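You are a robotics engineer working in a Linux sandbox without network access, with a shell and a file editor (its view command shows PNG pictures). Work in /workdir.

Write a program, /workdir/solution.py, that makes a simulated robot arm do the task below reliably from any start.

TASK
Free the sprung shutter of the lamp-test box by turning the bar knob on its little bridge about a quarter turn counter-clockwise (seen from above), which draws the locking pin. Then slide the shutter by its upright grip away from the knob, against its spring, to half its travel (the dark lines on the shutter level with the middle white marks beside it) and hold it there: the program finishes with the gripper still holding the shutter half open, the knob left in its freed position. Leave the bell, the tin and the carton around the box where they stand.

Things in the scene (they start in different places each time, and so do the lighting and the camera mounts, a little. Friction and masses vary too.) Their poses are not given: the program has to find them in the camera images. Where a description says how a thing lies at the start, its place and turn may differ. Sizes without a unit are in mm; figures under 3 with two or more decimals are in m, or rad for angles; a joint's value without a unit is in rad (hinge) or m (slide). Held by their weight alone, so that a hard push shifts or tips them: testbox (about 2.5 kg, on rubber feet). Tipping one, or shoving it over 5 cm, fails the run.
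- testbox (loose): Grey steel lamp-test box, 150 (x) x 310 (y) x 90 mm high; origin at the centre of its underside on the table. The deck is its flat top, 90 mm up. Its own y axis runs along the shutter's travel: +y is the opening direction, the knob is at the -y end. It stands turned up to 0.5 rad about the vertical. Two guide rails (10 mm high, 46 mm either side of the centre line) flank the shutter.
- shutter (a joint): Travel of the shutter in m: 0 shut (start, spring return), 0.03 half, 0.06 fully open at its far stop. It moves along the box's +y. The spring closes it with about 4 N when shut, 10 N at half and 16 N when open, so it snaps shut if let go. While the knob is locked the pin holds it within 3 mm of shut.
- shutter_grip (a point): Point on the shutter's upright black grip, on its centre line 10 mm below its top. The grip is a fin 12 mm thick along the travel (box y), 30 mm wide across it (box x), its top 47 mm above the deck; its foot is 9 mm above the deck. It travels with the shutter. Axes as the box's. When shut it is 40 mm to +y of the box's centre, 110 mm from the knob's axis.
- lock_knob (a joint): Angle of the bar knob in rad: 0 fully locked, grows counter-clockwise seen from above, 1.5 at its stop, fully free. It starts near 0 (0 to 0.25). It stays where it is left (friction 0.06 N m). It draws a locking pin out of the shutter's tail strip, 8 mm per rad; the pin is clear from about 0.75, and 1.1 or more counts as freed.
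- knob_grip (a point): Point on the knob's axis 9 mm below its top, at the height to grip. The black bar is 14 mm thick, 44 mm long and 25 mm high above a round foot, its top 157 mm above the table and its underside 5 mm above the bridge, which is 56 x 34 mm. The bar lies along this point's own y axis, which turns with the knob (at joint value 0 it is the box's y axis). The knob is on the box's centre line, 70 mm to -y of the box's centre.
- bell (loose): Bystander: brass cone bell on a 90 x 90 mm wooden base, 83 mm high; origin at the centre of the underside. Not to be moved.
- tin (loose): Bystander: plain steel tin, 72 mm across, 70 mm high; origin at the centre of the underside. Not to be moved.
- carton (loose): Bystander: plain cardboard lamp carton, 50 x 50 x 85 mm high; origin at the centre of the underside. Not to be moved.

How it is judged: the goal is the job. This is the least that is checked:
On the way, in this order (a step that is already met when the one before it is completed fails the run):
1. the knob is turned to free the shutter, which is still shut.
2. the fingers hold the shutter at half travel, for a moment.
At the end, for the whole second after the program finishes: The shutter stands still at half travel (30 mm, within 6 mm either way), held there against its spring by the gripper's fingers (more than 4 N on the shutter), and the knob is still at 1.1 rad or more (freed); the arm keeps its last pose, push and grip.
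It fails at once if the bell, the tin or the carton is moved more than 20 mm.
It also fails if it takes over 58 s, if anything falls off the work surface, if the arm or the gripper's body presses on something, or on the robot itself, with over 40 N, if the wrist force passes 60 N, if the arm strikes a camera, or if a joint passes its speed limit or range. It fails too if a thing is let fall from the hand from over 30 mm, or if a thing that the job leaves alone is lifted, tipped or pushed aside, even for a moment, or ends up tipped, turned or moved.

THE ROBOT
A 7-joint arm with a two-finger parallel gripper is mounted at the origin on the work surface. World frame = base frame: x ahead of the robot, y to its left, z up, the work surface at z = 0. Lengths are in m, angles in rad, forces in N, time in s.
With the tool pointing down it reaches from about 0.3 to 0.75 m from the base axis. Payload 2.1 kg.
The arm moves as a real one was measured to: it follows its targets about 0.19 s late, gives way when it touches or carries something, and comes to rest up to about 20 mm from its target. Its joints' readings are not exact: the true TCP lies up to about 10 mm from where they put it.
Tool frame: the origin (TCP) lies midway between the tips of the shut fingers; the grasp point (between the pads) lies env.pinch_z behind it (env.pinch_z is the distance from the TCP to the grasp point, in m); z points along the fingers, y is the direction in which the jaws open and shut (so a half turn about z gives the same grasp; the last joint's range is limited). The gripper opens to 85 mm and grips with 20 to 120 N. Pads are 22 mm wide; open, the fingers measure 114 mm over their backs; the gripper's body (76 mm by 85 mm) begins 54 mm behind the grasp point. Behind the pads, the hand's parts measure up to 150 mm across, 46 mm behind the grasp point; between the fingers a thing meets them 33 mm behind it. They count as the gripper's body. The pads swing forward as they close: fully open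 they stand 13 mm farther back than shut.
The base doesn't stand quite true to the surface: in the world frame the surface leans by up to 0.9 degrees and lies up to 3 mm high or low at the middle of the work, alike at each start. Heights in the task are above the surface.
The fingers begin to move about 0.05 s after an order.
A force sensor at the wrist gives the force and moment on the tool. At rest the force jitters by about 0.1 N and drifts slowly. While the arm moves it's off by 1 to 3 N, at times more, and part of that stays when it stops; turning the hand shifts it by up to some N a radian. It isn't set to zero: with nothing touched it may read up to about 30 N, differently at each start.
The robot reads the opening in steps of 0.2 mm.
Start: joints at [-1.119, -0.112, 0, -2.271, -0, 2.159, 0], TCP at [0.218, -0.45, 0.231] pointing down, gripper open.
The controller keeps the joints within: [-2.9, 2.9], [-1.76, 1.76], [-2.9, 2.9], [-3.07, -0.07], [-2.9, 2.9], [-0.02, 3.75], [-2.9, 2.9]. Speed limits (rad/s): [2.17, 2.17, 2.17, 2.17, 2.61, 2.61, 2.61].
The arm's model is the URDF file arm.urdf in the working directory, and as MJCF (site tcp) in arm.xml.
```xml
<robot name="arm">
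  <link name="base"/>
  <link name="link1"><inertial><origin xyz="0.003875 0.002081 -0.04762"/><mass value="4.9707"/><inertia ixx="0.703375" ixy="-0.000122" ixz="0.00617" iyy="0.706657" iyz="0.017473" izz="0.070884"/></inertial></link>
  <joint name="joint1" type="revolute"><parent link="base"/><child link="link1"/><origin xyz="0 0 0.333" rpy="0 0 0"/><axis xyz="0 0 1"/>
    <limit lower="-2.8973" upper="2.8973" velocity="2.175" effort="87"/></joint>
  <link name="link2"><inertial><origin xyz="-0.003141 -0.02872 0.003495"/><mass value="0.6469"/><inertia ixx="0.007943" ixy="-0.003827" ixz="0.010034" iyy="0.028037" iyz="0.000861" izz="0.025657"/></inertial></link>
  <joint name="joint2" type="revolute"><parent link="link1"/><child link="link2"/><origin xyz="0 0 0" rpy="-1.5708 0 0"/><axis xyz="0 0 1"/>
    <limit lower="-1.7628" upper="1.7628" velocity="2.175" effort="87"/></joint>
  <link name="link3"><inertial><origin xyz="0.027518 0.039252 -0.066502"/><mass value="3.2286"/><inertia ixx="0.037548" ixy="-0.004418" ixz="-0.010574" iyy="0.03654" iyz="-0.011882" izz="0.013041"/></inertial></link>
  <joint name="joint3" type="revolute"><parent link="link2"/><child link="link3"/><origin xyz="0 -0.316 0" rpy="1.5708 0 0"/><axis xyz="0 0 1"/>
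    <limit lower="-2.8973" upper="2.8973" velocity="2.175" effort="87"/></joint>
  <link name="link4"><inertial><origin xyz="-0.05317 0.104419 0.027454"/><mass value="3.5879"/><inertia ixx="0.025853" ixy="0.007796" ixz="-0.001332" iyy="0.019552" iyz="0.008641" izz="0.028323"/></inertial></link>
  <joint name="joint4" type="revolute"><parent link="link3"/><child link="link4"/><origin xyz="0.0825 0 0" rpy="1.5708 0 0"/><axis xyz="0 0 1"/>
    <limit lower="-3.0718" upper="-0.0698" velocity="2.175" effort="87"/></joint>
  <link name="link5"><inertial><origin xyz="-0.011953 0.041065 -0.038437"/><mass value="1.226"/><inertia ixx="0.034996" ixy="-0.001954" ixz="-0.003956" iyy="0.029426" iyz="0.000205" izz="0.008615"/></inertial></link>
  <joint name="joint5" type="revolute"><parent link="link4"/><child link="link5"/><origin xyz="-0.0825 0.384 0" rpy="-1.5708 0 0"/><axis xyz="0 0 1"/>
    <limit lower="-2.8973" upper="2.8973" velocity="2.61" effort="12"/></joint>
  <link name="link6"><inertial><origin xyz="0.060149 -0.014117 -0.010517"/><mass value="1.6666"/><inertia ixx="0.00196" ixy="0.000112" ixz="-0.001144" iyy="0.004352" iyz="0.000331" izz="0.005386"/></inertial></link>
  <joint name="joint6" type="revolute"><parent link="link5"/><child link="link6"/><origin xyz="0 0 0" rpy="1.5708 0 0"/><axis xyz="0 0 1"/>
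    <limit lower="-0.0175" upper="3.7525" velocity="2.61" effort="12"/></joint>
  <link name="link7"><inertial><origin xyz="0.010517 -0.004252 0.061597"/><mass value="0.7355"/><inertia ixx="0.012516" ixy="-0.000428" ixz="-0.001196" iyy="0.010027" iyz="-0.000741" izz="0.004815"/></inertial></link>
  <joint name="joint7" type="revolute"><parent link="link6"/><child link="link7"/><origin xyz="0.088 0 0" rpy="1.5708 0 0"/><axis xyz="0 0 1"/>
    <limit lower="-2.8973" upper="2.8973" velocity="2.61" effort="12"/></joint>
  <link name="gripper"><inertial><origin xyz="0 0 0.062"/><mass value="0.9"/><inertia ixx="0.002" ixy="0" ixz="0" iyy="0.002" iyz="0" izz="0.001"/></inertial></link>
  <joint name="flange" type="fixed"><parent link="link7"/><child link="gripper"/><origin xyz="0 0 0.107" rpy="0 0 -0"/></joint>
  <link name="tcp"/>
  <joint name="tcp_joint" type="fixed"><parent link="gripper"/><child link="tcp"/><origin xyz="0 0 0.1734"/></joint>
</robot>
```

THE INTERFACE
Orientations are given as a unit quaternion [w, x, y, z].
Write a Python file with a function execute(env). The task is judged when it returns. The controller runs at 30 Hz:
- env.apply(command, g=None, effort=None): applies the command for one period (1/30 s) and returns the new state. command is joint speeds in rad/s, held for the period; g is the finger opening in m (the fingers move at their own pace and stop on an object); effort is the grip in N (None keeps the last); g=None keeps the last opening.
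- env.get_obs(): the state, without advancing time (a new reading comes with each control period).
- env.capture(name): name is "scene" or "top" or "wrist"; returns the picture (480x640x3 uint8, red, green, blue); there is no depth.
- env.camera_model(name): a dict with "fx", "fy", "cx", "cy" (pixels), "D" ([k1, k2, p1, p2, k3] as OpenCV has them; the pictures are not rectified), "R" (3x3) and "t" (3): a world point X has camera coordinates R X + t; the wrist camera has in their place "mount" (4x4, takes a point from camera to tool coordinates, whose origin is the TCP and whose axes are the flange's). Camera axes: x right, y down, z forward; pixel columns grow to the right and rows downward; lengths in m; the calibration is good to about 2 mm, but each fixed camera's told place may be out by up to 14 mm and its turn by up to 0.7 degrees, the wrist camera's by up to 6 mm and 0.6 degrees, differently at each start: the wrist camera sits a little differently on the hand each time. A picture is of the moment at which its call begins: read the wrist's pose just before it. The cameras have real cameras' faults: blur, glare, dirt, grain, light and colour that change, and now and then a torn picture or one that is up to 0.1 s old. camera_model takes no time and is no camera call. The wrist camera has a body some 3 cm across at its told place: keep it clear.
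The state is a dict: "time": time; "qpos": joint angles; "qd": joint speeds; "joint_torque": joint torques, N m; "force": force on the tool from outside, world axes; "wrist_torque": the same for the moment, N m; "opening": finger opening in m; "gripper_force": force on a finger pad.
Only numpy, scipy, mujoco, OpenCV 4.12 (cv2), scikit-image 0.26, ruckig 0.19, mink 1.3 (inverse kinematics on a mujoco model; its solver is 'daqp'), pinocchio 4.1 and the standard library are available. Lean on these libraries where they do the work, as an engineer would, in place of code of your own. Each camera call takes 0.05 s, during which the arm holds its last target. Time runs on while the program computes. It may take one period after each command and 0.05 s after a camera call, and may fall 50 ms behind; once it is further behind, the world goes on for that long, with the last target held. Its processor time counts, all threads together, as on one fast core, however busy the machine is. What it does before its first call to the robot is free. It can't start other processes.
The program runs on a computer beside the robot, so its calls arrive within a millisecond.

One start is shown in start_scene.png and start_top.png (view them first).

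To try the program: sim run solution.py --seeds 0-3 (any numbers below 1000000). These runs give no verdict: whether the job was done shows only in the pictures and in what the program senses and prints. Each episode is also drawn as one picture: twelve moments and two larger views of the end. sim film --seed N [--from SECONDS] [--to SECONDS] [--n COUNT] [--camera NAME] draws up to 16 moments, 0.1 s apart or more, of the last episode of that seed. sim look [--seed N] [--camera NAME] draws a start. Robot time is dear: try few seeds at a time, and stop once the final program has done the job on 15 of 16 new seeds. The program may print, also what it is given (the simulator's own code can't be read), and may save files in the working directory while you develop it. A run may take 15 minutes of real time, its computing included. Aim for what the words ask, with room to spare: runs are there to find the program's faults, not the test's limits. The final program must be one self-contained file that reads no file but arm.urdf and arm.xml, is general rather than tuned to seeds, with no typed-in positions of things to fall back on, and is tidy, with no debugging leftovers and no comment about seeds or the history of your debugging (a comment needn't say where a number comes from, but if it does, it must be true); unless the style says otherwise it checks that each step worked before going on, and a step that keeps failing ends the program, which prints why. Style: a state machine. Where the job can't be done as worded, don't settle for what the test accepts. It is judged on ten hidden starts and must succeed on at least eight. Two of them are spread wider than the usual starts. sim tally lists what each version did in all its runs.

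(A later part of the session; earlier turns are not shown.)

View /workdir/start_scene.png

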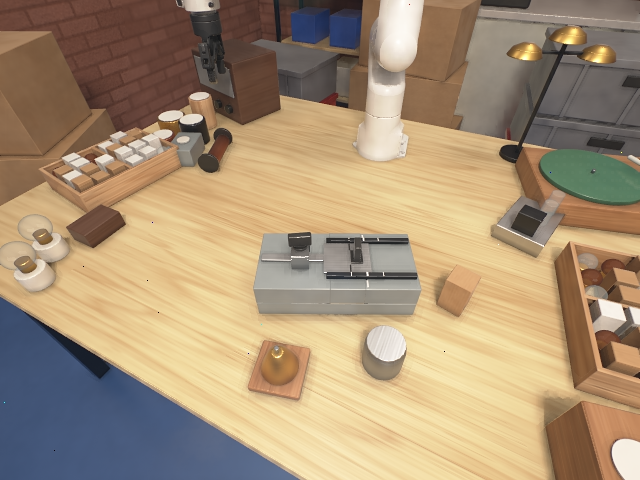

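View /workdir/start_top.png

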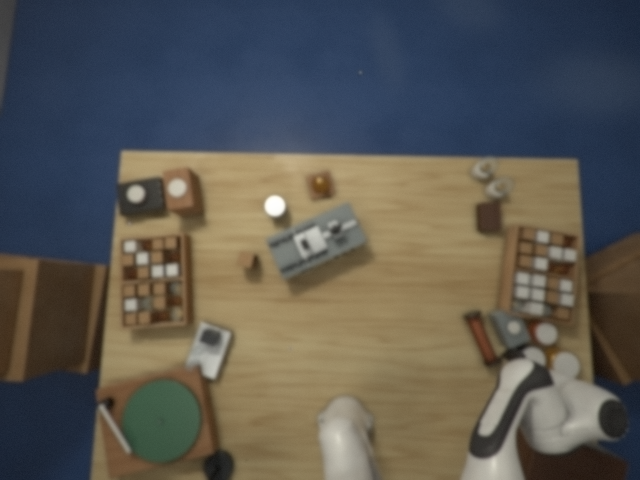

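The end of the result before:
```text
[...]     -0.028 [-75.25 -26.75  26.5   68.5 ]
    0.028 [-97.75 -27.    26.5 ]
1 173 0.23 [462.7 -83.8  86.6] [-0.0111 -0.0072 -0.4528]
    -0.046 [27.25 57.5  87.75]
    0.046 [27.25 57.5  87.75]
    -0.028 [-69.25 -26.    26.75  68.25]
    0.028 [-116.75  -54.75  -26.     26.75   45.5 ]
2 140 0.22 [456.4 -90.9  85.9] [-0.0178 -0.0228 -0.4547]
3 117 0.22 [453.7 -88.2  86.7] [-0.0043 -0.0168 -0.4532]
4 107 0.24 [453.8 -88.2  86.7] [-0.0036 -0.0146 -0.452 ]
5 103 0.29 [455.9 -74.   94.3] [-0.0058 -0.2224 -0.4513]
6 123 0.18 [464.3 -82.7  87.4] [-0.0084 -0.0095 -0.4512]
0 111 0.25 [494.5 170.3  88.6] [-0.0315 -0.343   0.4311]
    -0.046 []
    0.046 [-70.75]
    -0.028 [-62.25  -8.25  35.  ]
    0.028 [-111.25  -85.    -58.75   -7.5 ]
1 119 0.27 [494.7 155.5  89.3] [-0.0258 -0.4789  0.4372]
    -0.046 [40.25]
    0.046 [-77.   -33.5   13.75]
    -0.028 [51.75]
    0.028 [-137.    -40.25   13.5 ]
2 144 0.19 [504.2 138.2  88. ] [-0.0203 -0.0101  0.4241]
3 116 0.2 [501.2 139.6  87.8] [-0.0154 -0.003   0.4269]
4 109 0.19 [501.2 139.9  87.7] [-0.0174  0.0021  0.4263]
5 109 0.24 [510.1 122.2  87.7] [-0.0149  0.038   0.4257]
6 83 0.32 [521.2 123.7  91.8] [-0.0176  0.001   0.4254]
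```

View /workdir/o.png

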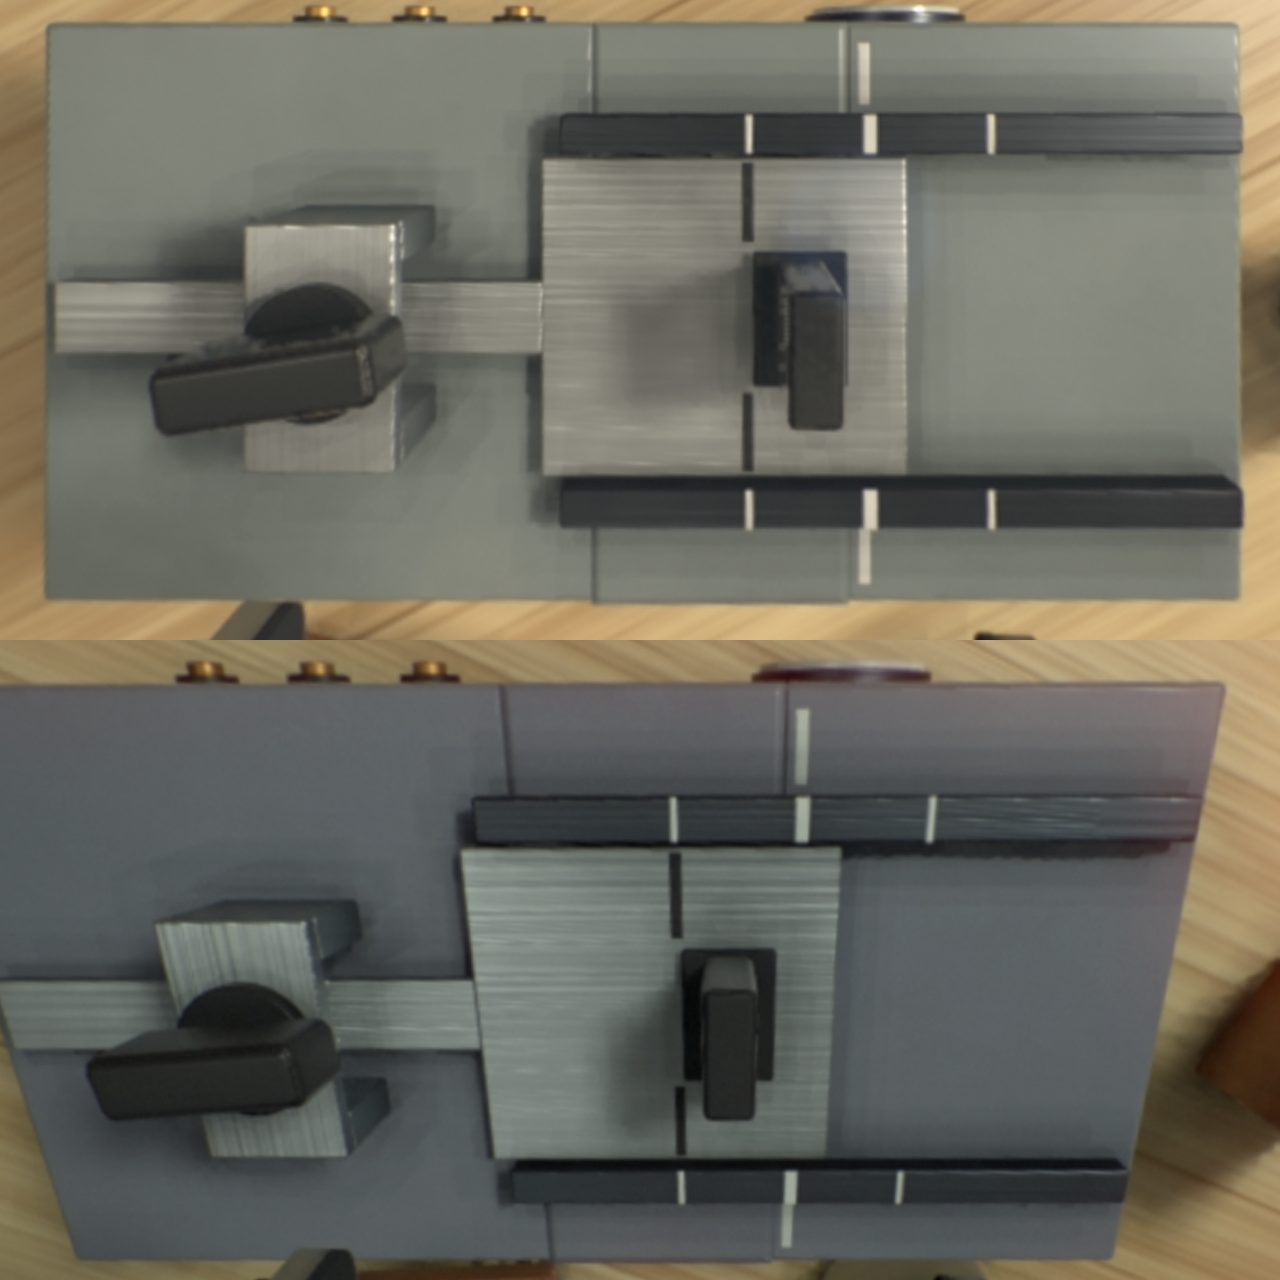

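```bash
cd /workdir; cat > solution.py <<'E'
"""Free the lamp-test box's shutter with its knob, then hold the shutter half open.

A fixed camera finds the box roughly. The wrist camera then fits the deck's outline and
white marks before each grasp, and reads the knob's angle and the shutter's travel.
The job runs as a state machine: see Job.
"""
from collections import Counter, deque
from dataclasses import dataclass
from enum import Enum, auto

import cv2
import mink
import mujoco
import numpy as np
import ruckig
from scipy.ndimage import gaussian_filter1d, map_coordinates
from scipy.optimize import least_squares
from scipy.spatial.transform import Rotation

DT = 1 / 30
TIME_LIMIT = 55.0
MAX_FAILURES = 3            # of any one state

# The box, in its own frame (m, rad).
HALF_X, HALF_Y, DECK_Z = 0.075, 0.155, 0.090
RAIL_X, RAIL_Z = 0.046, 0.100
MARKS_Y = (0.027, 0.057, 0.087)     # white marks on the rails: shut, half, open
LINE_X, SHUTTER_Z = 0.029, 0.099    # middle of the shutter's dark lines
KNOB_Y, KNOB_TOP = -0.070, 0.157
BAR_THICK, BAR_LONG, BAR_HIGH = 0.014, 0.044, 0.025
FIN_Y, FIN_TOP, FIN_THICK = 0.040, 0.137, 0.012
HALF_TRAVEL = 0.030
KNOB_GOAL, KNOB_FREED = 1.45, 1.25  # the stop is at 1.5

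# The hand.
JAWS_WIDE, JAWS_READY = 0.085, 0.045
GRIP_FORCE = 40.0
KNOB_TIP_Z = KNOB_TOP - 0.016       # fingertips stay clear of the knob's round foot
FIN_TIP_Z = FIN_TOP - 0.022
HOVER_Z = 0.185
TRAVEL_Z = 0.330


class StepFailed(Exception):
    """A step did not do what it should; the message says why."""


# ---------------------------------------------------------------------------- geometry

def pose(rotation, position):
    matrix = np.eye(4)
    matrix[:3, :3], matrix[:3, 3] = rotation, position
    return matrix


def about_z(angle):
    return Rotation.from_rotvec([0, 0, angle]).as_matrix()


def transform(matrix, points):
    return np.asarray(points) @ matrix[:3, :3].T + matrix[:3, 3]


def yaw_of(matrix):
    return np.arctan2(matrix[1, 0], matrix[0, 0])


def nudged(matrix, step):
    """The pose moved by a shift and a rotation vector in its own frame."""
    return matrix @ pose(Rotation.from_rotvec(step[3:]).as_matrix(), step[:3])


# ------------------------------------------------------------------------------ vision

@dataclass
class View:
    """A picture, its lens, the camera's place and which pixels can show the scene."""
    image: np.ndarray
    lens: dict
    world_to_camera: np.ndarray
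    clear: np.ndarray

    def __post_init__(self):
        smooth = cv2.GaussianBlur(self.image.astype(np.float32), (0, 0), 0.7) + 8
        self.brightness = np.log(smooth.mean(axis=2))
        self.blueness = np.log(smooth[..., 2] / smooth[..., 0])   # steel is bluer than wood

    def project(self, points, frame=np.eye(4)):
        """Pixels of points that are given in the frame."""
        local = transform(self.world_to_camera @ frame, points)
        ray = np.clip(local[..., :2] / np.maximum(local[..., 2:], 1e-3), -2, 2)
        r2 = (ray ** 2).sum(axis=-1, keepdims=True)
        lens = self.lens
        k1, k2, _, _, k3 = lens["D"]
        ray = ray * (1 + r2 * (k1 + r2 * (k2 + r2 * k3)))
        return ray * [lens["fx"], lens["fy"]] + [lens["cx"], lens["cy"]]

    def sample(self, channel, pixels):
        """The channel's values at the pixels, and whether each shows the scene."""
        where = [pixels[..., 1], pixels[..., 0]]
        return (map_coordinates(channel, where, order=1, mode="nearest"),
                map_coordinates(self.clear, where, order=0, cval=0) > 0)


def find_deck(view, centre, reach, cell):
    """Search within reach of centre (x, y) for a grey rectangle of the deck's size."""
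    span = np.arange(-reach - 0.2, reach + 0.2, cell)
    x, y = np.meshgrid(centre[0] + span, centre[1] + span, indexing="ij")
    plane = np.stack([x, y, np.full_like(x, DECK_Z)], axis=-1)
    blue, seen = view.sample(view.blueness, view.project(plane))
    grey = np.clip((blue - np.percentile(blue[seen], 35)) / 0.3, 0, 1)
    grey = np.where(seen, grey, 0.4).astype(np.float32)
    allowed = (np.hypot(x - centre[0], y - centre[1]) < reach) & (np.hypot(x, y) < 0.78)

    half = round(0.2 / cell)
    a, b = np.mgrid[-half:half + 1, -half:half + 1] * cell
    best_score, best_pose = -1.0, None
    for yaw in np.arange(-1.0, 1.01, 0.04):
        outside = np.maximum(abs(a * np.cos(yaw) + b * np.sin(yaw)) - HALF_X,
                             abs(b * np.cos(yaw) - a * np.sin(yaw)) - HALF_Y)
        deck, rim = outside < 0, (outside >= 0) & (outside < 0.025)
        kernel = (deck / deck.sum() - rim / rim.sum()).astype(np.float32)
        score = np.where(allowed, cv2.filter2D(grey, -1, kernel), -1)
        peak = np.unravel_index(score.argmax(), score.shape)
        if score[peak] > best_score:
            best_score, best_pose = score[peak], pose(about_z(yaw), [x[peak], y[peak], 0])
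    if best_score < 0.3:
        raise StepFailed(f"nothing in the picture looks like the box (score {best_score:.2f})")
    return best_pose


def box_features():
    """Points on the deck's outline and white marks, their normals, and which are marks."""
    rows = []
    for side in (-1, 1):
        rows += [(side * HALF_X, y, DECK_Z, side, 0, 0, 0) for y in np.linspace(-0.148, 0.148, 50)]
        rows += [(x, side * HALF_Y, DECK_Z, 0, side, 0, 0) for x in np.linspace(-0.068, 0.068, 28)]
        rows += [(side * RAIL_X + dx, y, RAIL_Z, 0, 1, 0, 1)
                 for y in MARKS_Y for dx in np.linspace(-0.003, 0.003, 5)]
    rows = np.array(rows)
    return rows[:, :3], rows[:, 3:6], rows[:, 6] > 0


def fit_box(view, guess):
    """Refine the box's pose by pulling its outline and marks onto those in the picture."""
    points, normals, is_mark = box_features()
    tangents = np.cross(normals, [0, 0, 1])
    pitch = 0.0002
    box = guess
    for window in (0.014, 0.007, 0.003, 0.002):
        offsets = np.arange(-window, window, pitch)
        pixels = view.project(points[:, None] + offsets[:, None] * normals[:, None], box)
        blue, seen = view.sample(view.blueness, pixels)
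        bright, _ = view.sample(view.brightness, pixels)
        edge = -15 * gaussian_filter1d(blue, 3, order=1)
        ridge = gaussian_filter1d(bright, 4) - bright.min(axis=1, keepdims=True)
        response = np.where(is_mark[:, None], ridge, edge)
        visible = seen.all(axis=1)
        use = visible & (response.max(axis=1) > np.where(is_mark, 0.25, 0.12))
        if use.sum() < 30:
            raise StepFailed("too little of the box is in view")
        found = pixels[use, response[use].argmax(axis=1)]
        along = view.project(points[use] + 0.001 * tangents[use], box) - view.project(points[use], box)
        across = along[:, ::-1] * [1, -1] / np.linalg.norm(along, axis=1, keepdims=True)

        def misfit(step):
            trial = nudged(box, step)
            gaps = ((view.project(points[use], trial) - found) * across).sum(axis=1)
            tilt = np.repeat(trial[2, :2] / 0.05, 10)    # the box stands nearly level
            return np.r_[gaps, tilt]

        fit = least_squares(misfit, np.zeros(6), loss="cauchy", f_scale=300 * window,
                            x_scale=[1, 1, 1, 10, 10, 10], max_nfev=20)
        box = nudged(box, fit.x)
    good = abs(fit.fun[:use.sum()]) < 1.2
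    marks = (good & is_mark[use]).sum()
    if good.sum() < 0.55 * visible.sum() or marks < 10 or box[2, 2] < np.cos(0.07):
        raise StepFailed(f"the box fits the picture badly ({good.sum()} of {visible.sum()} points)")
    return box


def read_knob(view, box):
    """The knob's angle: the one at which the bar's silhouette is darkest against its rim."""
    corners = np.array([(x * BAR_THICK / 2, y * BAR_LONG / 2, z)
                        for x in (-1, 1) for y in (-1, 1) for z in (0, -BAR_HIGH)])
    angles = np.arange(-0.4, 1.9, 0.02)
    outlines = np.array([view.project(corners @ about_z(a).T + [0, KNOB_Y, KNOB_TOP], box)
                         for a in angles])
    low = outlines.min(axis=(0, 1)).astype(int) - 8
    high = outlines.max(axis=(0, 1)).astype(int) + 8
    grid = np.stack(np.meshgrid(np.arange(low[0], high[0]), np.arange(low[1], high[1])), axis=-1)
    patch, seen = view.sample(view.brightness, grid)
    if seen.mean() < 0.8:
        raise StepFailed("the knob is out of view")
    brush = cv2.getStructuringElement(cv2.MORPH_ELLIPSE, (9, 9))
    contrast = []
    for outline in outlines:
        bar = np.zeros(patch.shape, np.uint8)
        cv2.fillConvexPoly(bar, cv2.convexHull(np.round(outline - low).astype(np.int32)), 1)
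        outer, inner = cv2.dilate(bar, brush) > bar, cv2.erode(bar, brush) < bar
        contrast.append(patch[outer & seen].mean() - patch[inner & seen].mean())
    if max(contrast) < 0.15:
        raise StepFailed("the knob's bar cannot be made out")
    return angles[gaussian_filter1d(contrast, 1.5).argmax()]


def read_shutter(view, box):
    """The shutter's travel, from its dark line and the white marks on the camera's side."""
    pitch = 0.0002
    ys = np.arange(0.0, 0.115, pitch)

    def ridges(x, z, half_width):
        xs = x + np.linspace(-half_width, half_width, 9)
        strip = np.stack(np.broadcast_arrays(xs[:, None], ys, z), axis=-1)
        profile = view.sample(view.brightness, view.project(strip, box))[0].mean(axis=0)
        profile = gaussian_filter1d(profile, 3)
        flank = round(0.003 / pitch)
        return profile - np.roll(profile, flank), profile - np.roll(profile, -flank)

    white = np.maximum(np.minimum(*ridges(-RAIL_X, RAIL_Z, 0.002)), 0)
    gap = round(HALF_TRAVEL / pitch)
    triple = np.cbrt(white * np.roll(white, gap) * np.roll(white, -gap))
    triple[abs(ys - MARKS_Y[1]) > 0.014] = 0
    middle = ys[triple.argmax()]
    dark = -np.maximum(*ridges(-LINE_X, SHUTTER_Z, 0.005))
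    dark[(ys < middle - 0.034) | (ys > middle + 0.032)] = 0
    if triple.max() < 0.15 or dark.max() < 0.15:
        raise StepFailed("the shutter's line or the marks cannot be made out")
    return HALF_TRAVEL + ys[dark.argmax()] - middle


# ------------------------------------------------------------------------------- robot

class Arm:
    """Moves the downward-pointing tool to goals (x, y, z, yaw).

    The joints stop short of their targets, so an integrator trims each joint's target. It is
    switched off for joints that should give way to a thing in the hand.
    """
    LAG_TICKS = 6
    TRIM_GAIN, TRIM_LIMIT = 2.5, 0.06
    FREE_JOINTS, LAST_JOINT, NO_JOINTS = np.ones(7), np.eye(7)[6], np.zeros(7)
    JOINT_SPEED = 1.8

    def __init__(self, env):
        self.env = env
        model = mujoco.MjModel.from_xml_path("arm.xml")
        self.planned, self.measured = mink.Configuration(model), mink.Configuration(model)
        self.tool_task = mink.FrameTask("tcp", "site", position_cost=1.0, orientation_cost=0.5)
        self.posture_task = mink.PostureTask(model, cost=[0, 0, 0.01, 0, 0, 0, 0])
        self.posture_task.set_target(np.zeros(7))
        self.limits = [mink.ConfigurationLimit(model, min_distance_from_limits=0.1)]
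        self.state = env.get_obs()
        self.target = self.state["qpos"].copy()
        self.planned.update(self.target)
        self.history = deque([self.target.copy()], maxlen=self.LAG_TICKS)
        self.trim, self.trimmed = np.zeros(7), self.FREE_JOINTS
        tool = self.tool_pose()
        self.goal = np.r_[tool[:3, 3], yaw_of(tool)]
        self.jaws = JAWS_WIDE
        self.zero_force()

    def tool_pose(self):
        self.measured.update(self.state["qpos"])
        return self.measured.get_transform_frame_to_world("tcp", "site").as_matrix()

    def zero_force(self):
        self.force_zero = self.state["force"].copy()
        self.force = np.zeros(3)

    def tick(self, force_limit=None):
        """One control period towards self.goal."""
        rotation = mink.SO3.from_matrix(about_z(self.goal[3]) @ np.diag([1.0, -1, -1]))
        self.tool_task.set_target(mink.SE3.from_rotation_and_translation(rotation, self.goal[:3]))
        for _ in range(2):
            speed = mink.solve_ik(self.planned, [self.tool_task, self.posture_task], DT, "daqp",
                                  damping=1e-6, limits=self.limits)
            self.planned.integrate_inplace(speed, DT)
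        self.history.append(self.planned.q)
        lag = np.clip(self.history[0] - self.state["qpos"], -0.02, 0.02)
        self.trim = np.clip(self.trim + self.TRIM_GAIN * DT * self.trimmed * lag,
                            -self.TRIM_LIMIT, self.TRIM_LIMIT)
        command = np.clip((self.planned.q + self.trim - self.target) / DT,
                          -self.JOINT_SPEED, self.JOINT_SPEED)
        self.target += command * DT
        self.state = self.env.apply(command, self.jaws, GRIP_FORCE)
        self.force += 0.5 * (self.state["force"] - self.force_zero - self.force)
        if force_limit and np.linalg.norm(self.force) > force_limit:
            raise StepFailed(f"the hand met {np.linalg.norm(self.force):.0f} N")

    def wait(self, seconds, force_limit=None):
        for _ in range(round(seconds / DT)):
            self.tick(force_limit)

    def move(self, position, yaw, speed=0.25, turn_speed=1.5, force_limit=None):
        """A smooth straight move of the goal."""
        request = ruckig.InputParameter(4)
        request.current_position, request.target_position = self.goal, np.r_[position, yaw]
        limit = np.array([speed] * 3 + [turn_speed])
        request.max_velocity, request.max_acceleration = limit, 2.5 * limit
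        request.max_jerk = 15 * limit
        request.synchronization = ruckig.Synchronization.Phase
        path = ruckig.Trajectory(4)
        ruckig.Ruckig(4).calculate(request, path)
        for time in np.arange(DT, path.duration + DT, DT):
            self.goal = np.array(path.at_time(min(time, path.duration))[0])
            self.tick(force_limit)

    def settle(self, tolerance=0.0012, timeout=1.5, force_limit=None):
        """Wait for the tool to reach its goal, then stop trimming and come to rest."""
        self.wait(0.3, force_limit)
        for _ in range(round(timeout / DT)):
            if np.linalg.norm(self.tool_pose()[:3, 3] - self.goal[:3]) < tolerance:
                break
            self.tick(force_limit)
        self.trimmed = self.NO_JOINTS
        self.wait(0.25, force_limit)

    def go(self, position, yaw, speed=0.25, tolerance=0.004, force_limit=None):
        """A move through free space that ends at rest."""
        self.trimmed = self.FREE_JOINTS
        self.move(position, yaw, speed, force_limit=force_limit)
        self.settle(tolerance, force_limit=force_limit)
        if np.linalg.norm(self.tool_pose()[:3, 3] - position) > 0.015:
            raise StepFailed("the arm did not reach its goal")

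    def set_jaws(self, opening, force_limit=None):
        """Move the fingers and wait until they stop; returns the opening."""
        self.jaws = opening
        recent = deque(maxlen=6)
        for _ in range(round(2.0 / DT)):
            self.tick(force_limit)
            recent.append(self.state["opening"])
            if len(recent) == recent.maxlen and np.ptp(recent) < 0.0005:
                break
        return self.state["opening"]


class Cameras:
    """Takes pictures, each the median of three so that a torn one does no harm."""

    def __init__(self, env, arm):
        self.env, self.arm = env, arm
        self.mount = np.array(env.camera_model("wrist")["mount"])

    def picture(self, name):
        return np.sort([self.env.capture(name) for _ in range(3)], axis=0)[1]

    def fixed(self, name):
        lens, image = self.env.camera_model(name), self.picture(name)
        return View(image, lens, pose(lens["R"], lens["t"]), np.ones(image.shape[:2], np.uint8))

    def wrist(self):
        camera = self.arm.tool_pose() @ self.mount
        image = self.picture("wrist")
        clear = np.zeros(image.shape[:2], np.uint8)
        if self.arm.state["opening"] > JAWS_WIDE - 0.005:
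            clear[4:305, 4:-4] = clear[305:430, 205:385] = 1    # above and between the fingers
        else:
            clear[4:290, 4:-4] = 1
        return View(image, self.env.camera_model("wrist"), np.linalg.inv(camera), clear)


# ----------------------------------------------------------------------- state machine

class State(Enum):
    LOCATE = auto()
    SURVEY = auto()
    CALIBRATE = auto()
    GRASP_KNOB = auto()
    TURN_KNOB = auto()
    CHECK_KNOB = auto()
    GRASP_SHUTTER = auto()
    SLIDE_SHUTTER = auto()
    HOLD_SHUTTER = auto()
    DONE = auto()


class Job:
    """Each state's method does one step, checks it and returns the next state.

    A step that fails raises StepFailed; the hand then backs off and the job goes on from the
    state that RETRY_FROM names.
    """
    RETRY_FROM = {
        State.LOCATE: State.LOCATE,
        State.SURVEY: State.LOCATE,
        State.CALIBRATE: State.SURVEY,
        State.GRASP_KNOB: State.CHECK_KNOB,
        State.TURN_KNOB: State.CHECK_KNOB,
        State.CHECK_KNOB: State.SURVEY,
        State.GRASP_SHUTTER: State.CHECK_KNOB,
        State.SLIDE_SHUTTER: State.CHECK_KNOB,
        State.HOLD_SHUTTER: State.SLIDE_SHUTTER,
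    }

    def __init__(self, env):
        self.arm = Arm(env)
        self.cameras = Cameras(env, self.arm)
        self.failures = Counter()
        self.box = None             # the box's pose in the world, as last seen
        self.knob = 0.0             # the knob's angle, as last seen
        self.turns = 0              # tries at turning the knob
        self.shut_goal = None       # the arm's goal when it took hold of the shut shutter

    def run(self):
        state = State.LOCATE
        while state is not State.DONE:
            if self.arm.state["time"] > TIME_LIMIT:
                print(f"Stopped: out of time before {state.name}.")
                return
            try:
                state = getattr(self, state.name.lower())()
            except StepFailed as reason:
                self.failures[state] += 1
                print(f"{self.arm.state['time']:.1f} s: {state.name} failed: {reason}.")
                if self.failures[state] >= MAX_FAILURES:
                    print(f"Stopped: {state.name} keeps failing.")
                    return
                state = self.RETRY_FROM[state]
                if state is not State.SLIDE_SHUTTER:
                    self.back_off()

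    # Helpers

    def go(self, point, turn=0.0, **options):
        """Move the tool to a point and a yaw that are given in the box's frame."""
        self.arm.go(transform(self.box, point), yaw_of(self.box) + turn, **options)

    def look(self):
        view = self.cameras.wrist()
        self.box = fit_box(view, self.box)
        return view

    def grasp(self, y, tip_z, turn, thickness):
        """Lower the open jaws round a thing on the box's centre line and close them."""
        self.go([0, y, HOVER_Z], turn, tolerance=0.002)
        self.arm.zero_force()
        self.arm.jaws = JAWS_READY
        self.go([0, y, tip_z], turn, speed=0.08, tolerance=0.001, force_limit=10)
        self.arm.zero_force()
        opening = self.arm.set_jaws(0.0, force_limit=20)
        if abs(opening - thickness) > 0.004:
            raise StepFailed(f"the jaws closed to {opening * 1e3:.0f} mm, not {thickness * 1e3:.0f}")

    def back_off(self):
        """Ease a held shutter shut, let go and lift the hand clear of the box."""
        arm = self.arm
        if self.shut_goal is not None:
            arm.move(self.shut_goal[:3], self.shut_goal[3], speed=0.05)
            arm.wait(0.3)
            self.shut_goal = None
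        if arm.goal[2] < HOVER_Z:
            arm.set_jaws(JAWS_READY)
            arm.trimmed = Arm.FREE_JOINTS
            arm.move([*arm.goal[:2], HOVER_Z + 0.015], arm.goal[3], speed=0.15)
        arm.jaws = JAWS_WIDE

    def travel(self):
        """The held shutter's travel."""
        if abs(self.arm.state["opening"] - FIN_THICK) > 0.004:
            raise StepFailed("the shutter's grip is no longer between the fingers")
        return read_shutter(self.cameras.wrist(), self.box)

    # States

    def locate(self):
        """Find the box roughly; each retry uses the other fixed camera."""
        tries = self.failures[State.LOCATE] + self.failures[State.SURVEY]
        view = self.cameras.fixed("scene" if tries % 2 else "top")
        self.box = find_deck(view, (0.5, 0.0), reach=0.42, cell=0.006)
        return State.SURVEY

    def survey(self):
        """Find the box exactly, with the wrist camera high above it."""
        arm = self.arm
        arm.move([*arm.goal[:2], TRAVEL_Z], arm.goal[3], speed=0.35)
        self.go([0.05, 0, TRAVEL_Z], speed=0.35, tolerance=0.01)
        view = self.cameras.wrist()
        self.box = fit_box(view, find_deck(view, self.box[:2, 3], reach=0.08, cell=0.004))
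        return State.CALIBRATE

    def calibrate(self):
        """Correct the wrist camera's place across the tool by turning the last joint alone:
        the box must seem to stand in the same place before and after."""
        arm = self.arm
        beneath = [0.025, -0.04, KNOB_TOP]
        self.go([*beneath[:2], 0.24])
        self.look()
        tool_before, point_before = arm.tool_pose(), transform(self.box, beneath)
        arm.move(arm.goal[:3], arm.goal[3] - np.pi / 2)
        arm.wait(0.5)
        view = self.look()
        self.knob = read_knob(view, self.box)
        tool_after, point_after = arm.tool_pose(), transform(self.box, beneath)
        shift = np.linalg.solve((tool_before - tool_after)[:2, :2], (point_after - point_before)[:2])
        if np.linalg.norm(shift) > 0.012:
            raise StepFailed("the two views of the box disagree")
        self.cameras.mount[:2, 3] += shift
        self.box[:3, 3] += tool_after[:3, :2] @ shift
        return State.GRASP_KNOB if self.knob < KNOB_FREED else State.CHECK_KNOB

    def grasp_knob(self):
        turn = self.knob - np.pi / 2        # jaws across the bar
        self.go([0.01, KNOB_Y, HOVER_Z + 0.01], turn)
        self.look()
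        self.grasp(KNOB_Y, KNOB_TIP_Z, turn, BAR_THICK)
        return State.TURN_KNOB

    def turn_knob(self):
        arm = self.arm
        self.turns += 1
        arm.trimmed = Arm.LAST_JOINT
        arm.move(arm.goal[:3], yaw_of(self.box) + KNOB_GOAL - np.pi / 2, turn_speed=0.9,
                 force_limit=18)
        arm.wait(0.5, force_limit=18)
        self.back_off()
        return State.CHECK_KNOB

    def check_knob(self):
        self.go([0.025, -0.005, 0.21])
        self.knob = read_knob(self.look(), self.box)
        print(f"{self.arm.state['time']:.1f} s: the knob is at {self.knob:.2f} rad.")
        if self.knob >= KNOB_FREED:
            return State.GRASP_SHUTTER
        if self.turns >= MAX_FAILURES:
            raise StepFailed("the knob will not stay turned")
        return State.GRASP_KNOB

    def grasp_shutter(self):
        self.grasp(FIN_Y, FIN_TIP_Z, 0.0, FIN_THICK)
        self.shut_goal = self.arm.goal.copy()
        return State.SLIDE_SHUTTER

    def slide_shutter(self):
        """Push along the box's y, a step at a time, until the line is level with the marks."""
        arm = self.arm
        for _ in range(12):
            error = HALF_TRAVEL - self.travel()
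            if abs(error) < 0.001:
                return State.HOLD_SHUTTER
            arm.move(arm.goal[:3] + error * self.box[:3, 1], arm.goal[3], speed=0.03, force_limit=22)
            arm.wait(0.35, force_limit=22)
        raise StepFailed(f"the shutter stays {error * 1e3:.0f} mm from half travel")

    def hold_shutter(self):
        """Check that the shutter stays put, pressing on the fingers, with the arm at rest."""
        self.arm.wait(1.0)
        travel, load = self.travel(), -self.arm.force @ self.box[:3, 1]
        if abs(travel - HALF_TRAVEL) > 0.002 or load < 4:
            raise StepFailed(f"the shutter is at {travel * 1e3:.1f} mm, pressing with {load:.1f} N")
        print(f"{self.arm.state['time']:.1f} s: holding the shutter at {travel * 1e3:.1f} mm "
              f"against {load:.1f} N.")
        return State.DONE


def execute(env):
    Job(env).run()
E
cat > dbg_tail.py <<'E'

import pickle as _pk, time as _tm
_L=[];_V=[]
def _wrap():
    t0=Arm.tick
    def tick(s,*a,**k):
        try: t0(s,*a,**k)
        finally: _L.append((s.state,s.goal.copy(),s.tool_pose(),s.force.copy(),s.target.copy()))
    Arm.tick=tick
    g=globals()
    for n in ('find_deck','fit_box','read_knob','read_shutter'):
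        def mk(f,n):
            def w(view,*a,**k):
                rec=[n,(view.image,view.lens,view.world_to_camera,view.clear),[np.copy(x) for x in a],k,None]; _V.append(rec)
                r=f(view,*a,**k); rec[4]=np.copy(r)
                print('   ',n,(np.round(transform(r,[0,0,.09])*1e3,1),Rotation.from_matrix(r[:3,:3]).as_euler('xyz').round(3)) if np.ndim(r) else round(r,4))
                return r
            return w
        g[n]=mk(g[n],n)
    for st in list(State)[:-1]:
        def mk(f,n):
            def w(s):
                i=len(_L)
                try: return f(s)
                finally:
                    a=s.arm; F=np.array([l[3] for l in _L[i:]] or [[0,0,0]])
                    print(n,'t=%.1f'%a.state['time'],'err',((a.tool_pose()[:3,3]-a.goal[:3])*1e3).round(1),'F',(a.force@s.box[:3,:3]).round(1) if s.box is not None else 0,'max %.1f'%np.linalg.norm(F,axis=1).max(),'open %.1f'%(a.state['opening']*1e3), (s.cameras.mount[:2,3]*1e3).round(1) if n=='calibrate' else '')
            return w
        setattr(Job,st.name.lower(),mk(getattr(Job,st.name.lower()),st.name.lower()))
_wrap()
def execute(env):
    j=Job(env)
    try: j.run()
    finally: _pk.dump(dict(L=_L,V=_V),open('data/run_%.0f_%.0f.pkl'%tuple(_V[0][4][:2,3]*1e3),'wb'))
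E
cat solution.py dbg_tail.py > dbg.py
python3 - <<'E'
import pickle,glob,time
from solution import *
for f in sorted(glob.glob('data/p0*')):
    d=pickle.load(open(f,'rb'))
    for n in('top','scene'):
        im,c=d[n]; t=time.process_time(); b=find_deck(View(im,c,pose(c['R'],c['t']),np.ones((480,640),'u1')),(.5,0),.42,.006); print(n,b[:2,3],yaw_of(b),time.process_time()-t)
for f in sorted(glob.glob('data/p1*')):
    d=pickle.load(open(f,'rb')); c=d['cam']
    for i,(img,o,(p,R)) in enumerate(d['V']):
        cl=np.zeros((480,640),'u1'); cl[4:290,4:-4]=1
        if i<4: cl[4:305,4:-4]=cl[305:430,205:385]=1
        v=View(img,c,np.linalg.inv(pose(R,p)@c['mount']),cl); t=time.process_time()
        if i==0: b=find_deck(v,d['box'][:2],.08,.004)
        try:
            b=fit_box(v,b); print(i,(transform(b,[0,0,.09])*1e3).round(1),Rotation.from_matrix(b[:3,:3]).as_euler('xyz').round(3),round(time.process_time()-t,2),read_shutter(v,b),end=' '); print(read_knob(v,b))
        except StepFailed as e: print(e)
E
```

```text
top [ 0.462 -0.074] -0.47999999999999954 0.11213193399999999
scene [ 0.486 -0.014] -0.5199999999999996 0.10951304799999995
top [0.492 0.166] 0.40000000000000124 0.11341826300000002
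scene [0.516 0.154] 0.40000000000000124 0.11382741200000002
top [ 0.468 -0.194] 0.24000000000000107 0.11476303300000001
scene [0.084 0.04 ] -1.0 0.10835863599999995
0 [463.8 -86.3  86. ] [-0.018 -0.007 -0.458] 0.1 -0.0006000000000000033 0.12000000000000044
1 [462.9 -83.4  86.7] [-0.015 -0.012 -0.453] 0.02 -0.0008000000000000021 0.12000000000000044
2 [456.8 -90.3  86.5] [-0.02  -0.019 -0.454] 0.02 -6.938893903907228e-18 0.24000000000000055
the shutter's line or the marks cannot be made out
the shutter's line or the marks cannot be made out
the shutter's line or the marks cannot be made out
6 [464.3 -82.5  89.3] [-0.023 -0.006 -0.452] 0.02 0.0003999999999999976 the knob is out of view
0 [513.6 140.8  88.6] [-0.025 -0.009  0.422] 0.1 -6.938893903907228e-18 0.060000000000000386
1 [511.  143.5  88.7] [-0.024 -0.016  0.427] 0.02 -0.0001999999999999988 0.12000000000000044
2 [504.1 138.6  88.2] [-0.022 -0.008  0.424] 0.02 0.0001999999999999988 0.02000000000000035
3 [500.9 140.3  88.5] [-0.017 -0.004  0.428] 0.02 -0.0003999999999999976 3.3306690738754696e-16
4 [500.8 140.4  88.2] [-0.007 -0.003  0.427] 0.02 -0.0001999999999999988 the knob is out of view
5 [500.8 140.5  88.3] [-0.006 -0.003  0.427] 0.02 -0.0001999999999999988 the knob is out of view
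6 [511.2 145.6  90.8] [-0.025 -0.008  0.425] 0.03 0.0008000000000000021 the knob is out of view
```

```bash
cd /workdir; cat > kn.py <<'E'
import pickle,glob,time
from solution import *
rows=[]
for f in sorted(glob.glob('data/p1*')):
    d=pickle.load(open(f,'rb')); c=d['cam']; row=[]
    for i,(img,o,(p,R)) in enumerate(d['V'][:4]):
        cl=np.zeros((480,640),'u1'); cl[4:305,4:-4]=cl[305:430,205:385]=1
        v=View(img,c,np.linalg.inv(pose(R,p)@c['mount']),cl)
        if i==0: b=find_deck(v,d['box'][:2],.08,.004)
        b=fit_box(v,b)
        X,Y=np.meshgrid(np.arange(-.04,.04,.0002),np.arange(-.11,-.03,.0002),indexing='ij')
        uv=v.project(np.stack([X,Y,0*X+.157],-1),b).astype('f4'); r=cv2.remap(img,uv[...,0],uv[...,1],cv2.INTER_CUBIC)
        r=(255*(r/255.)**.6).astype('u1')
        try:a=read_knob(v,b)
        except StepFailed: a=0
        q=np.array([[-7,-22,0],[7,-22,0],[7,22,0],[-7,22,0]])@about_z(a).T*5+200
        cv2.polylines(r,[q[:,1::-1].astype('i4')],True,(255,0,0)); row.append(r)
    rows.append(np.hstack(row))
cv2.imwrite('o.png',np.vstack(rows)[...,::-1])
E
python3 kn.py
```

View /workdir/o.png

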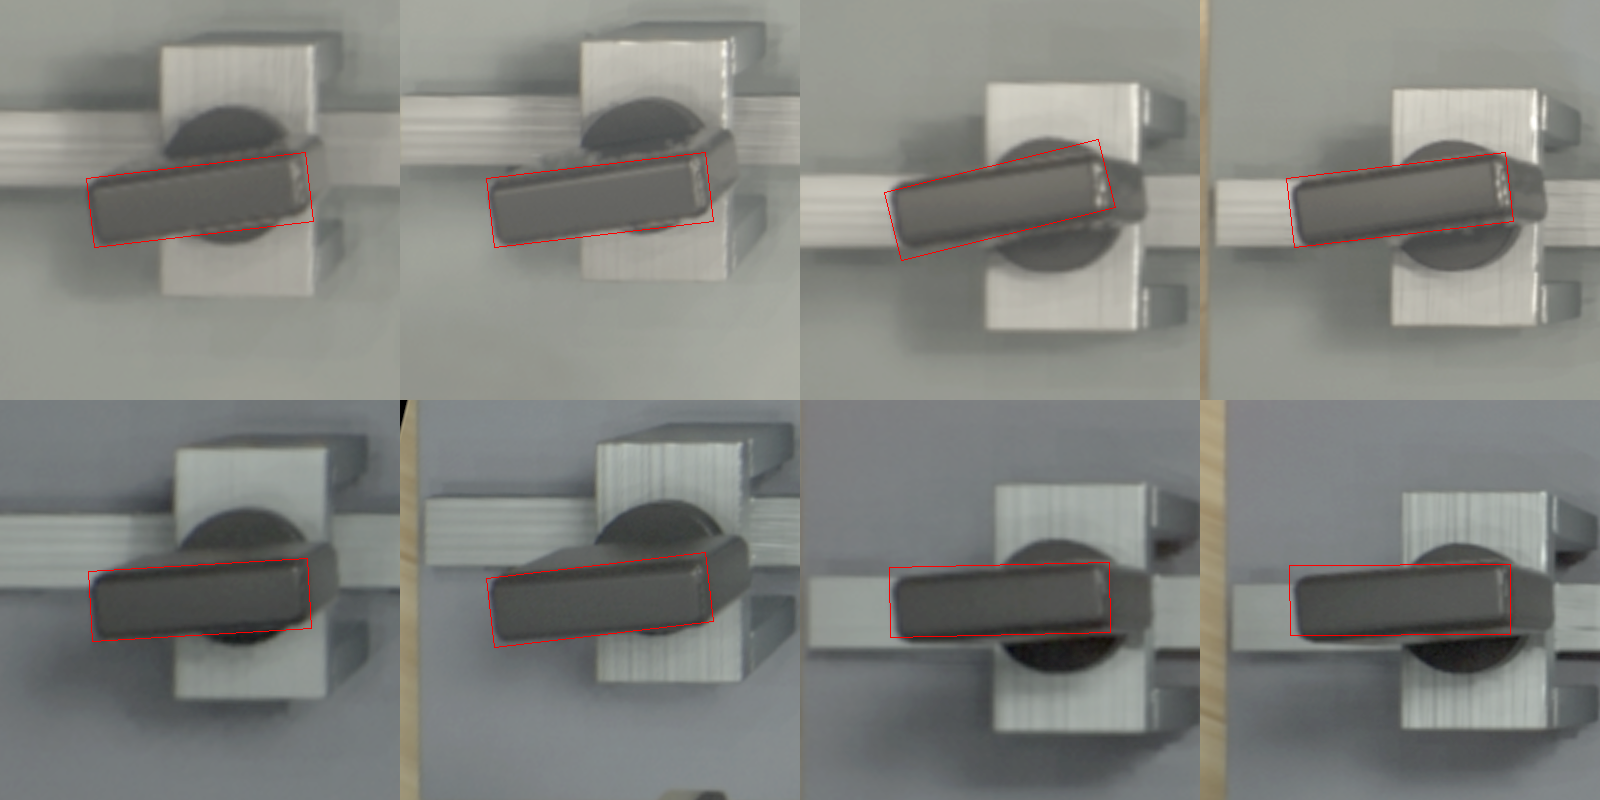

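```bash
cd /workdir; python3 - <<'E'
s=open('solution.py').read()
s=s.replace('''    return angles[gaussian_filter1d(contrast, 1.5).argmax()]
''','''    rough = angles[gaussian_filter1d(contrast, 1.5).argmax()]

    across, along = np.mgrid[-0.010:0.0101:0.00025, -0.019:0.0191:0.001]
    top = np.stack([across, along, np.zeros_like(along)], axis=-1)
    angles = rough + np.arange(-0.16, 0.161, 0.01)
    straightness = []
    for angle in angles:
        pixels = view.project(top @ about_z(angle).T + [0, KNOB_Y, KNOB_TOP], box)
        slope = gaussian_filter1d(view.sample(view.brightness, pixels)[0], 1.5, axis=0, order=1)
        straightness.append((np.tanh(slope / 0.02).mean(axis=1) ** 2).sum())
    return angles[gaussian_filter1d(straightness, 1.5).argmax()]
''')
s=s.replace('''    """The knob's angle: the one at which the bar's silhouette is darkest against its rim."""''','''    """The knob's angle: roughly from the bar's dark silhouette, then from its long edges."""''')
s=s.replace('''def find_deck(view, centre, reach, cell):''','''def find_deck(view, centre, reach, cell, height=DECK_Z):''').replace("np.full_like(x, DECK_Z)","np.full_like(x, height)")
s=s.replace("(np.hypot(x, y) < 0.78)","(abs(np.hypot(x, y) - 0.53) < 0.25)")
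s=s.replace('''        view = self.cameras.fixed("scene" if tries % 2 else "top")
        self.box = find_deck(view, (0.5, 0.0), reach=0.42, cell=0.006)''','''        name, height = ("scene", DECK_Z / 2) if tries % 2 else ("top", DECK_Z)  # scene sees its sides
        self.box = find_deck(self.cameras.fixed(name), WORK_CENTRE, 0.42, 0.006, height)''')
s=s.replace("TRAVEL_Z = 0.330\n","TRAVEL_Z = 0.330\nWORK_CENTRE = (0.5, 0.0)            # middle of the arm's reach, round which the box is sought\n")
open('solution.py','w').write(s)
E
python3 kn.py; python3 - <<'E'
import pickle,glob,time
from solution import *
for f in sorted(glob.glob('data/p0*')):
    d=pickle.load(open(f,'rb'))
    for n,h in(('top',.09),('scene',.045)):
        im,c=d[n]; b=find_deck(View(im,c,pose(c['R'],c['t']),np.ones((480,640),'u1')),(.5,0),.42,.006,h); print(n,b[:2,3],yaw_of(b))
E
cat solution.py dbg_tail.py > dbg.py; sim run dbg.py --seeds 1-2
```

View /workdir/o.png

```text
top [ 0.462 -0.074] -0.47999999999999954
scene [ 0.45  -0.026] -0.5599999999999996
top [0.492 0.166] 0.40000000000000124
scene [0.468 0.13 ] 0.40000000000000124
top [ 0.468 -0.194] 0.24000000000000107
scene [ 0.456 -0.092] -1.0
seed 1: ran (36.11 s, 0.33 s of it while the program computed)
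  peaks (forces smoothed over 0.04 s; joint_speed as a share of its limit): {'wrist_N': 11.56, 'joint_speed': 0.57}
  printed:
        find_deck (array([492., 166.,  90.]), array([0. , 0. , 0.4]))
    locate t=0.0 err [0. 0. 0.] F [0. 0. 0.] max 0.0 open 85.3 
        find_deck (array([516., 138.,  90.]), array([0.  , 0.  , 0.44]))
        fit_box (array([515.3, 139.2,  88.3]), array([-0.024, -0.013,  0.42 ]))
    survey t=4.2 err [-1.   6.9  0.3] F [ 0.8  1.1 -0.1] max 3.9 open 85.0 
        fit_box (array([508.8, 140.4,  87.2]), array([-0.027, -0.004,  0.424]))
        fit_box (array([502.6, 137.2,  88.1]), array([-0.018, -0.01 ,  0.425]))
        read_knob 0.09
    calibrate t=8.3 err [ 2.1  0.5 -0.9] F [0.2 0.  0.2] max 2.6 open 85.0 [-80.7 -11.8]
        fit_box (array([500.9, 144.1,  88.1]), array([-0.015, -0.01 ,  0.429]))
    grasp_knob t=14.8 err [ 0.5  0.1 -0. ] F [ 0.6  0.4 -0.7] max 1.6 open 12.9 
    turn_knob t=18.9 err [-0.5 -0.5  4.6] F [0.5 0.6 1.1] max 5.2 open 44.9 
        fit_box (array([504.7, 144.2,  88.5]), array([-0.025, -0.01 ,  0.426]))
        read_knob 1.49
    20.6 s: the knob is at 1.49 rad.
    check_knob t=20.6 err [ 1.1  0.9 -0.5] F [0.6 0.7 0. ] max 1.7 open 85.0 
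    grasp_shutter t=26.6 err [-0.9  3.5  0. ] F [ 0.8  3.4 -1.5] max 7.7 open 11.2 
        read_shutter 0.0
        read_shutter 0.009
        read_shutter 0.0234
        read_shutter 0.028
        read_shutter 0.029
        read_shutter 0.0298
    slide_shutter t=33.5 err [ 12.4 -23.4   1.5] F [  1.2 -10.2  -2. ] max 11.2 open 11.2 
        read_shutter 0.0298
    34.7 s: holding the shutter at 29.8 mm against 10.3 N.
    hold_shutter t=34.7 err [ 12.4 -23.4   1.5] F [  1.2 -10.3  -1.9] max 10.5 open 11.2 
seed 2: ran (35.03 s, 0.4 s of it while the program computed)
  peaks (forces smoothed over 0.04 s; joint_speed as a share of its limit): {'wrist_N': 11.1, 'joint_speed': 0.57}
  printed:
        find_deck (array([462., -74.,  90.]), array([ 0.  ,  0.  , -0.48]))
    locate t=0.0 err [0. 0. 0.] F [0. 0. 0.] max 0.0 open 85.3 
        find_deck (array([462., -90.,  90.]), array([ 0.  ,  0.  , -0.44]))
        fit_box (array([463.9, -88.4,  85.6]), array([-0.019, -0.009, -0.458]))
    survey t=3.3 err [2.4 6.3 0.5] F [ 0.3 -0.1  0.1] max 3.5 open 85.0 
        fit_box (array([461. , -84.1,  86.2]), array([-0.018, -0.006, -0.454]))
        fit_box (array([455.3, -90. ,  86.5]), array([-0.016, -0.021, -0.454]))
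        read_knob 0.15
    calibrate t=7.5 err [-0.1 -1.1  1.9] F [-0.2 -0.3  0.1] max 1.8 open 85.0 [-82.4  -6.2]
        fit_box (array([453.9, -80.6,  86.8]), array([-0.013, -0.018, -0.449]))
    grasp_knob t=14.3 err [-0.2  0.1 -0.3] F [ 0.6  0.4 -1.8] max 6.2 open 13.1 
    turn_knob t=18.3 err [-0.7  0.7  4.2] F [0.7 1.  1.1] max 5.9 open 44.9 
        fit_box (array([456.2, -82.5,  86.7]), array([-0.017, -0.01 , -0.452]))
        read_knob 1.49
    20.0 s: the knob is at 1.49 rad.
    check_knob t=20.0 err [ 2.1 -0.3  0.6] F [-0.1  0.8 -0. ] max 2.5 open 85.0 
    grasp_shutter t=26.5 err [1.3 2.  0.7] F [ 1.3  1.9 -2.5] max 5.3 open 11.2 
        read_shutter -0.0002
        read_shutter 0.0084
        read_shutter 0.024
        read_shutter 0.0284
        read_shutter 0.0294
    slide_shutter t=32.4 err [-10.8 -25.1   1.6] F [  2.6 -10.6  -2.6] max 11.4 open 11.2 
        read_shutter 0.0294
    33.5 s: holding the shutter at 29.4 mm against 10.6 N.
    hold_shutter t=33.5 err [-10.8 -25.1   1.6] F [  2.7 -10.6  -2.6] max 11.3 open 11.2 
seed 1 drawn, picture: /workdir/pics/film_7_1.png
seed 2 drawn, picture: /workdir/pics/film_7_2.png
2 run
```

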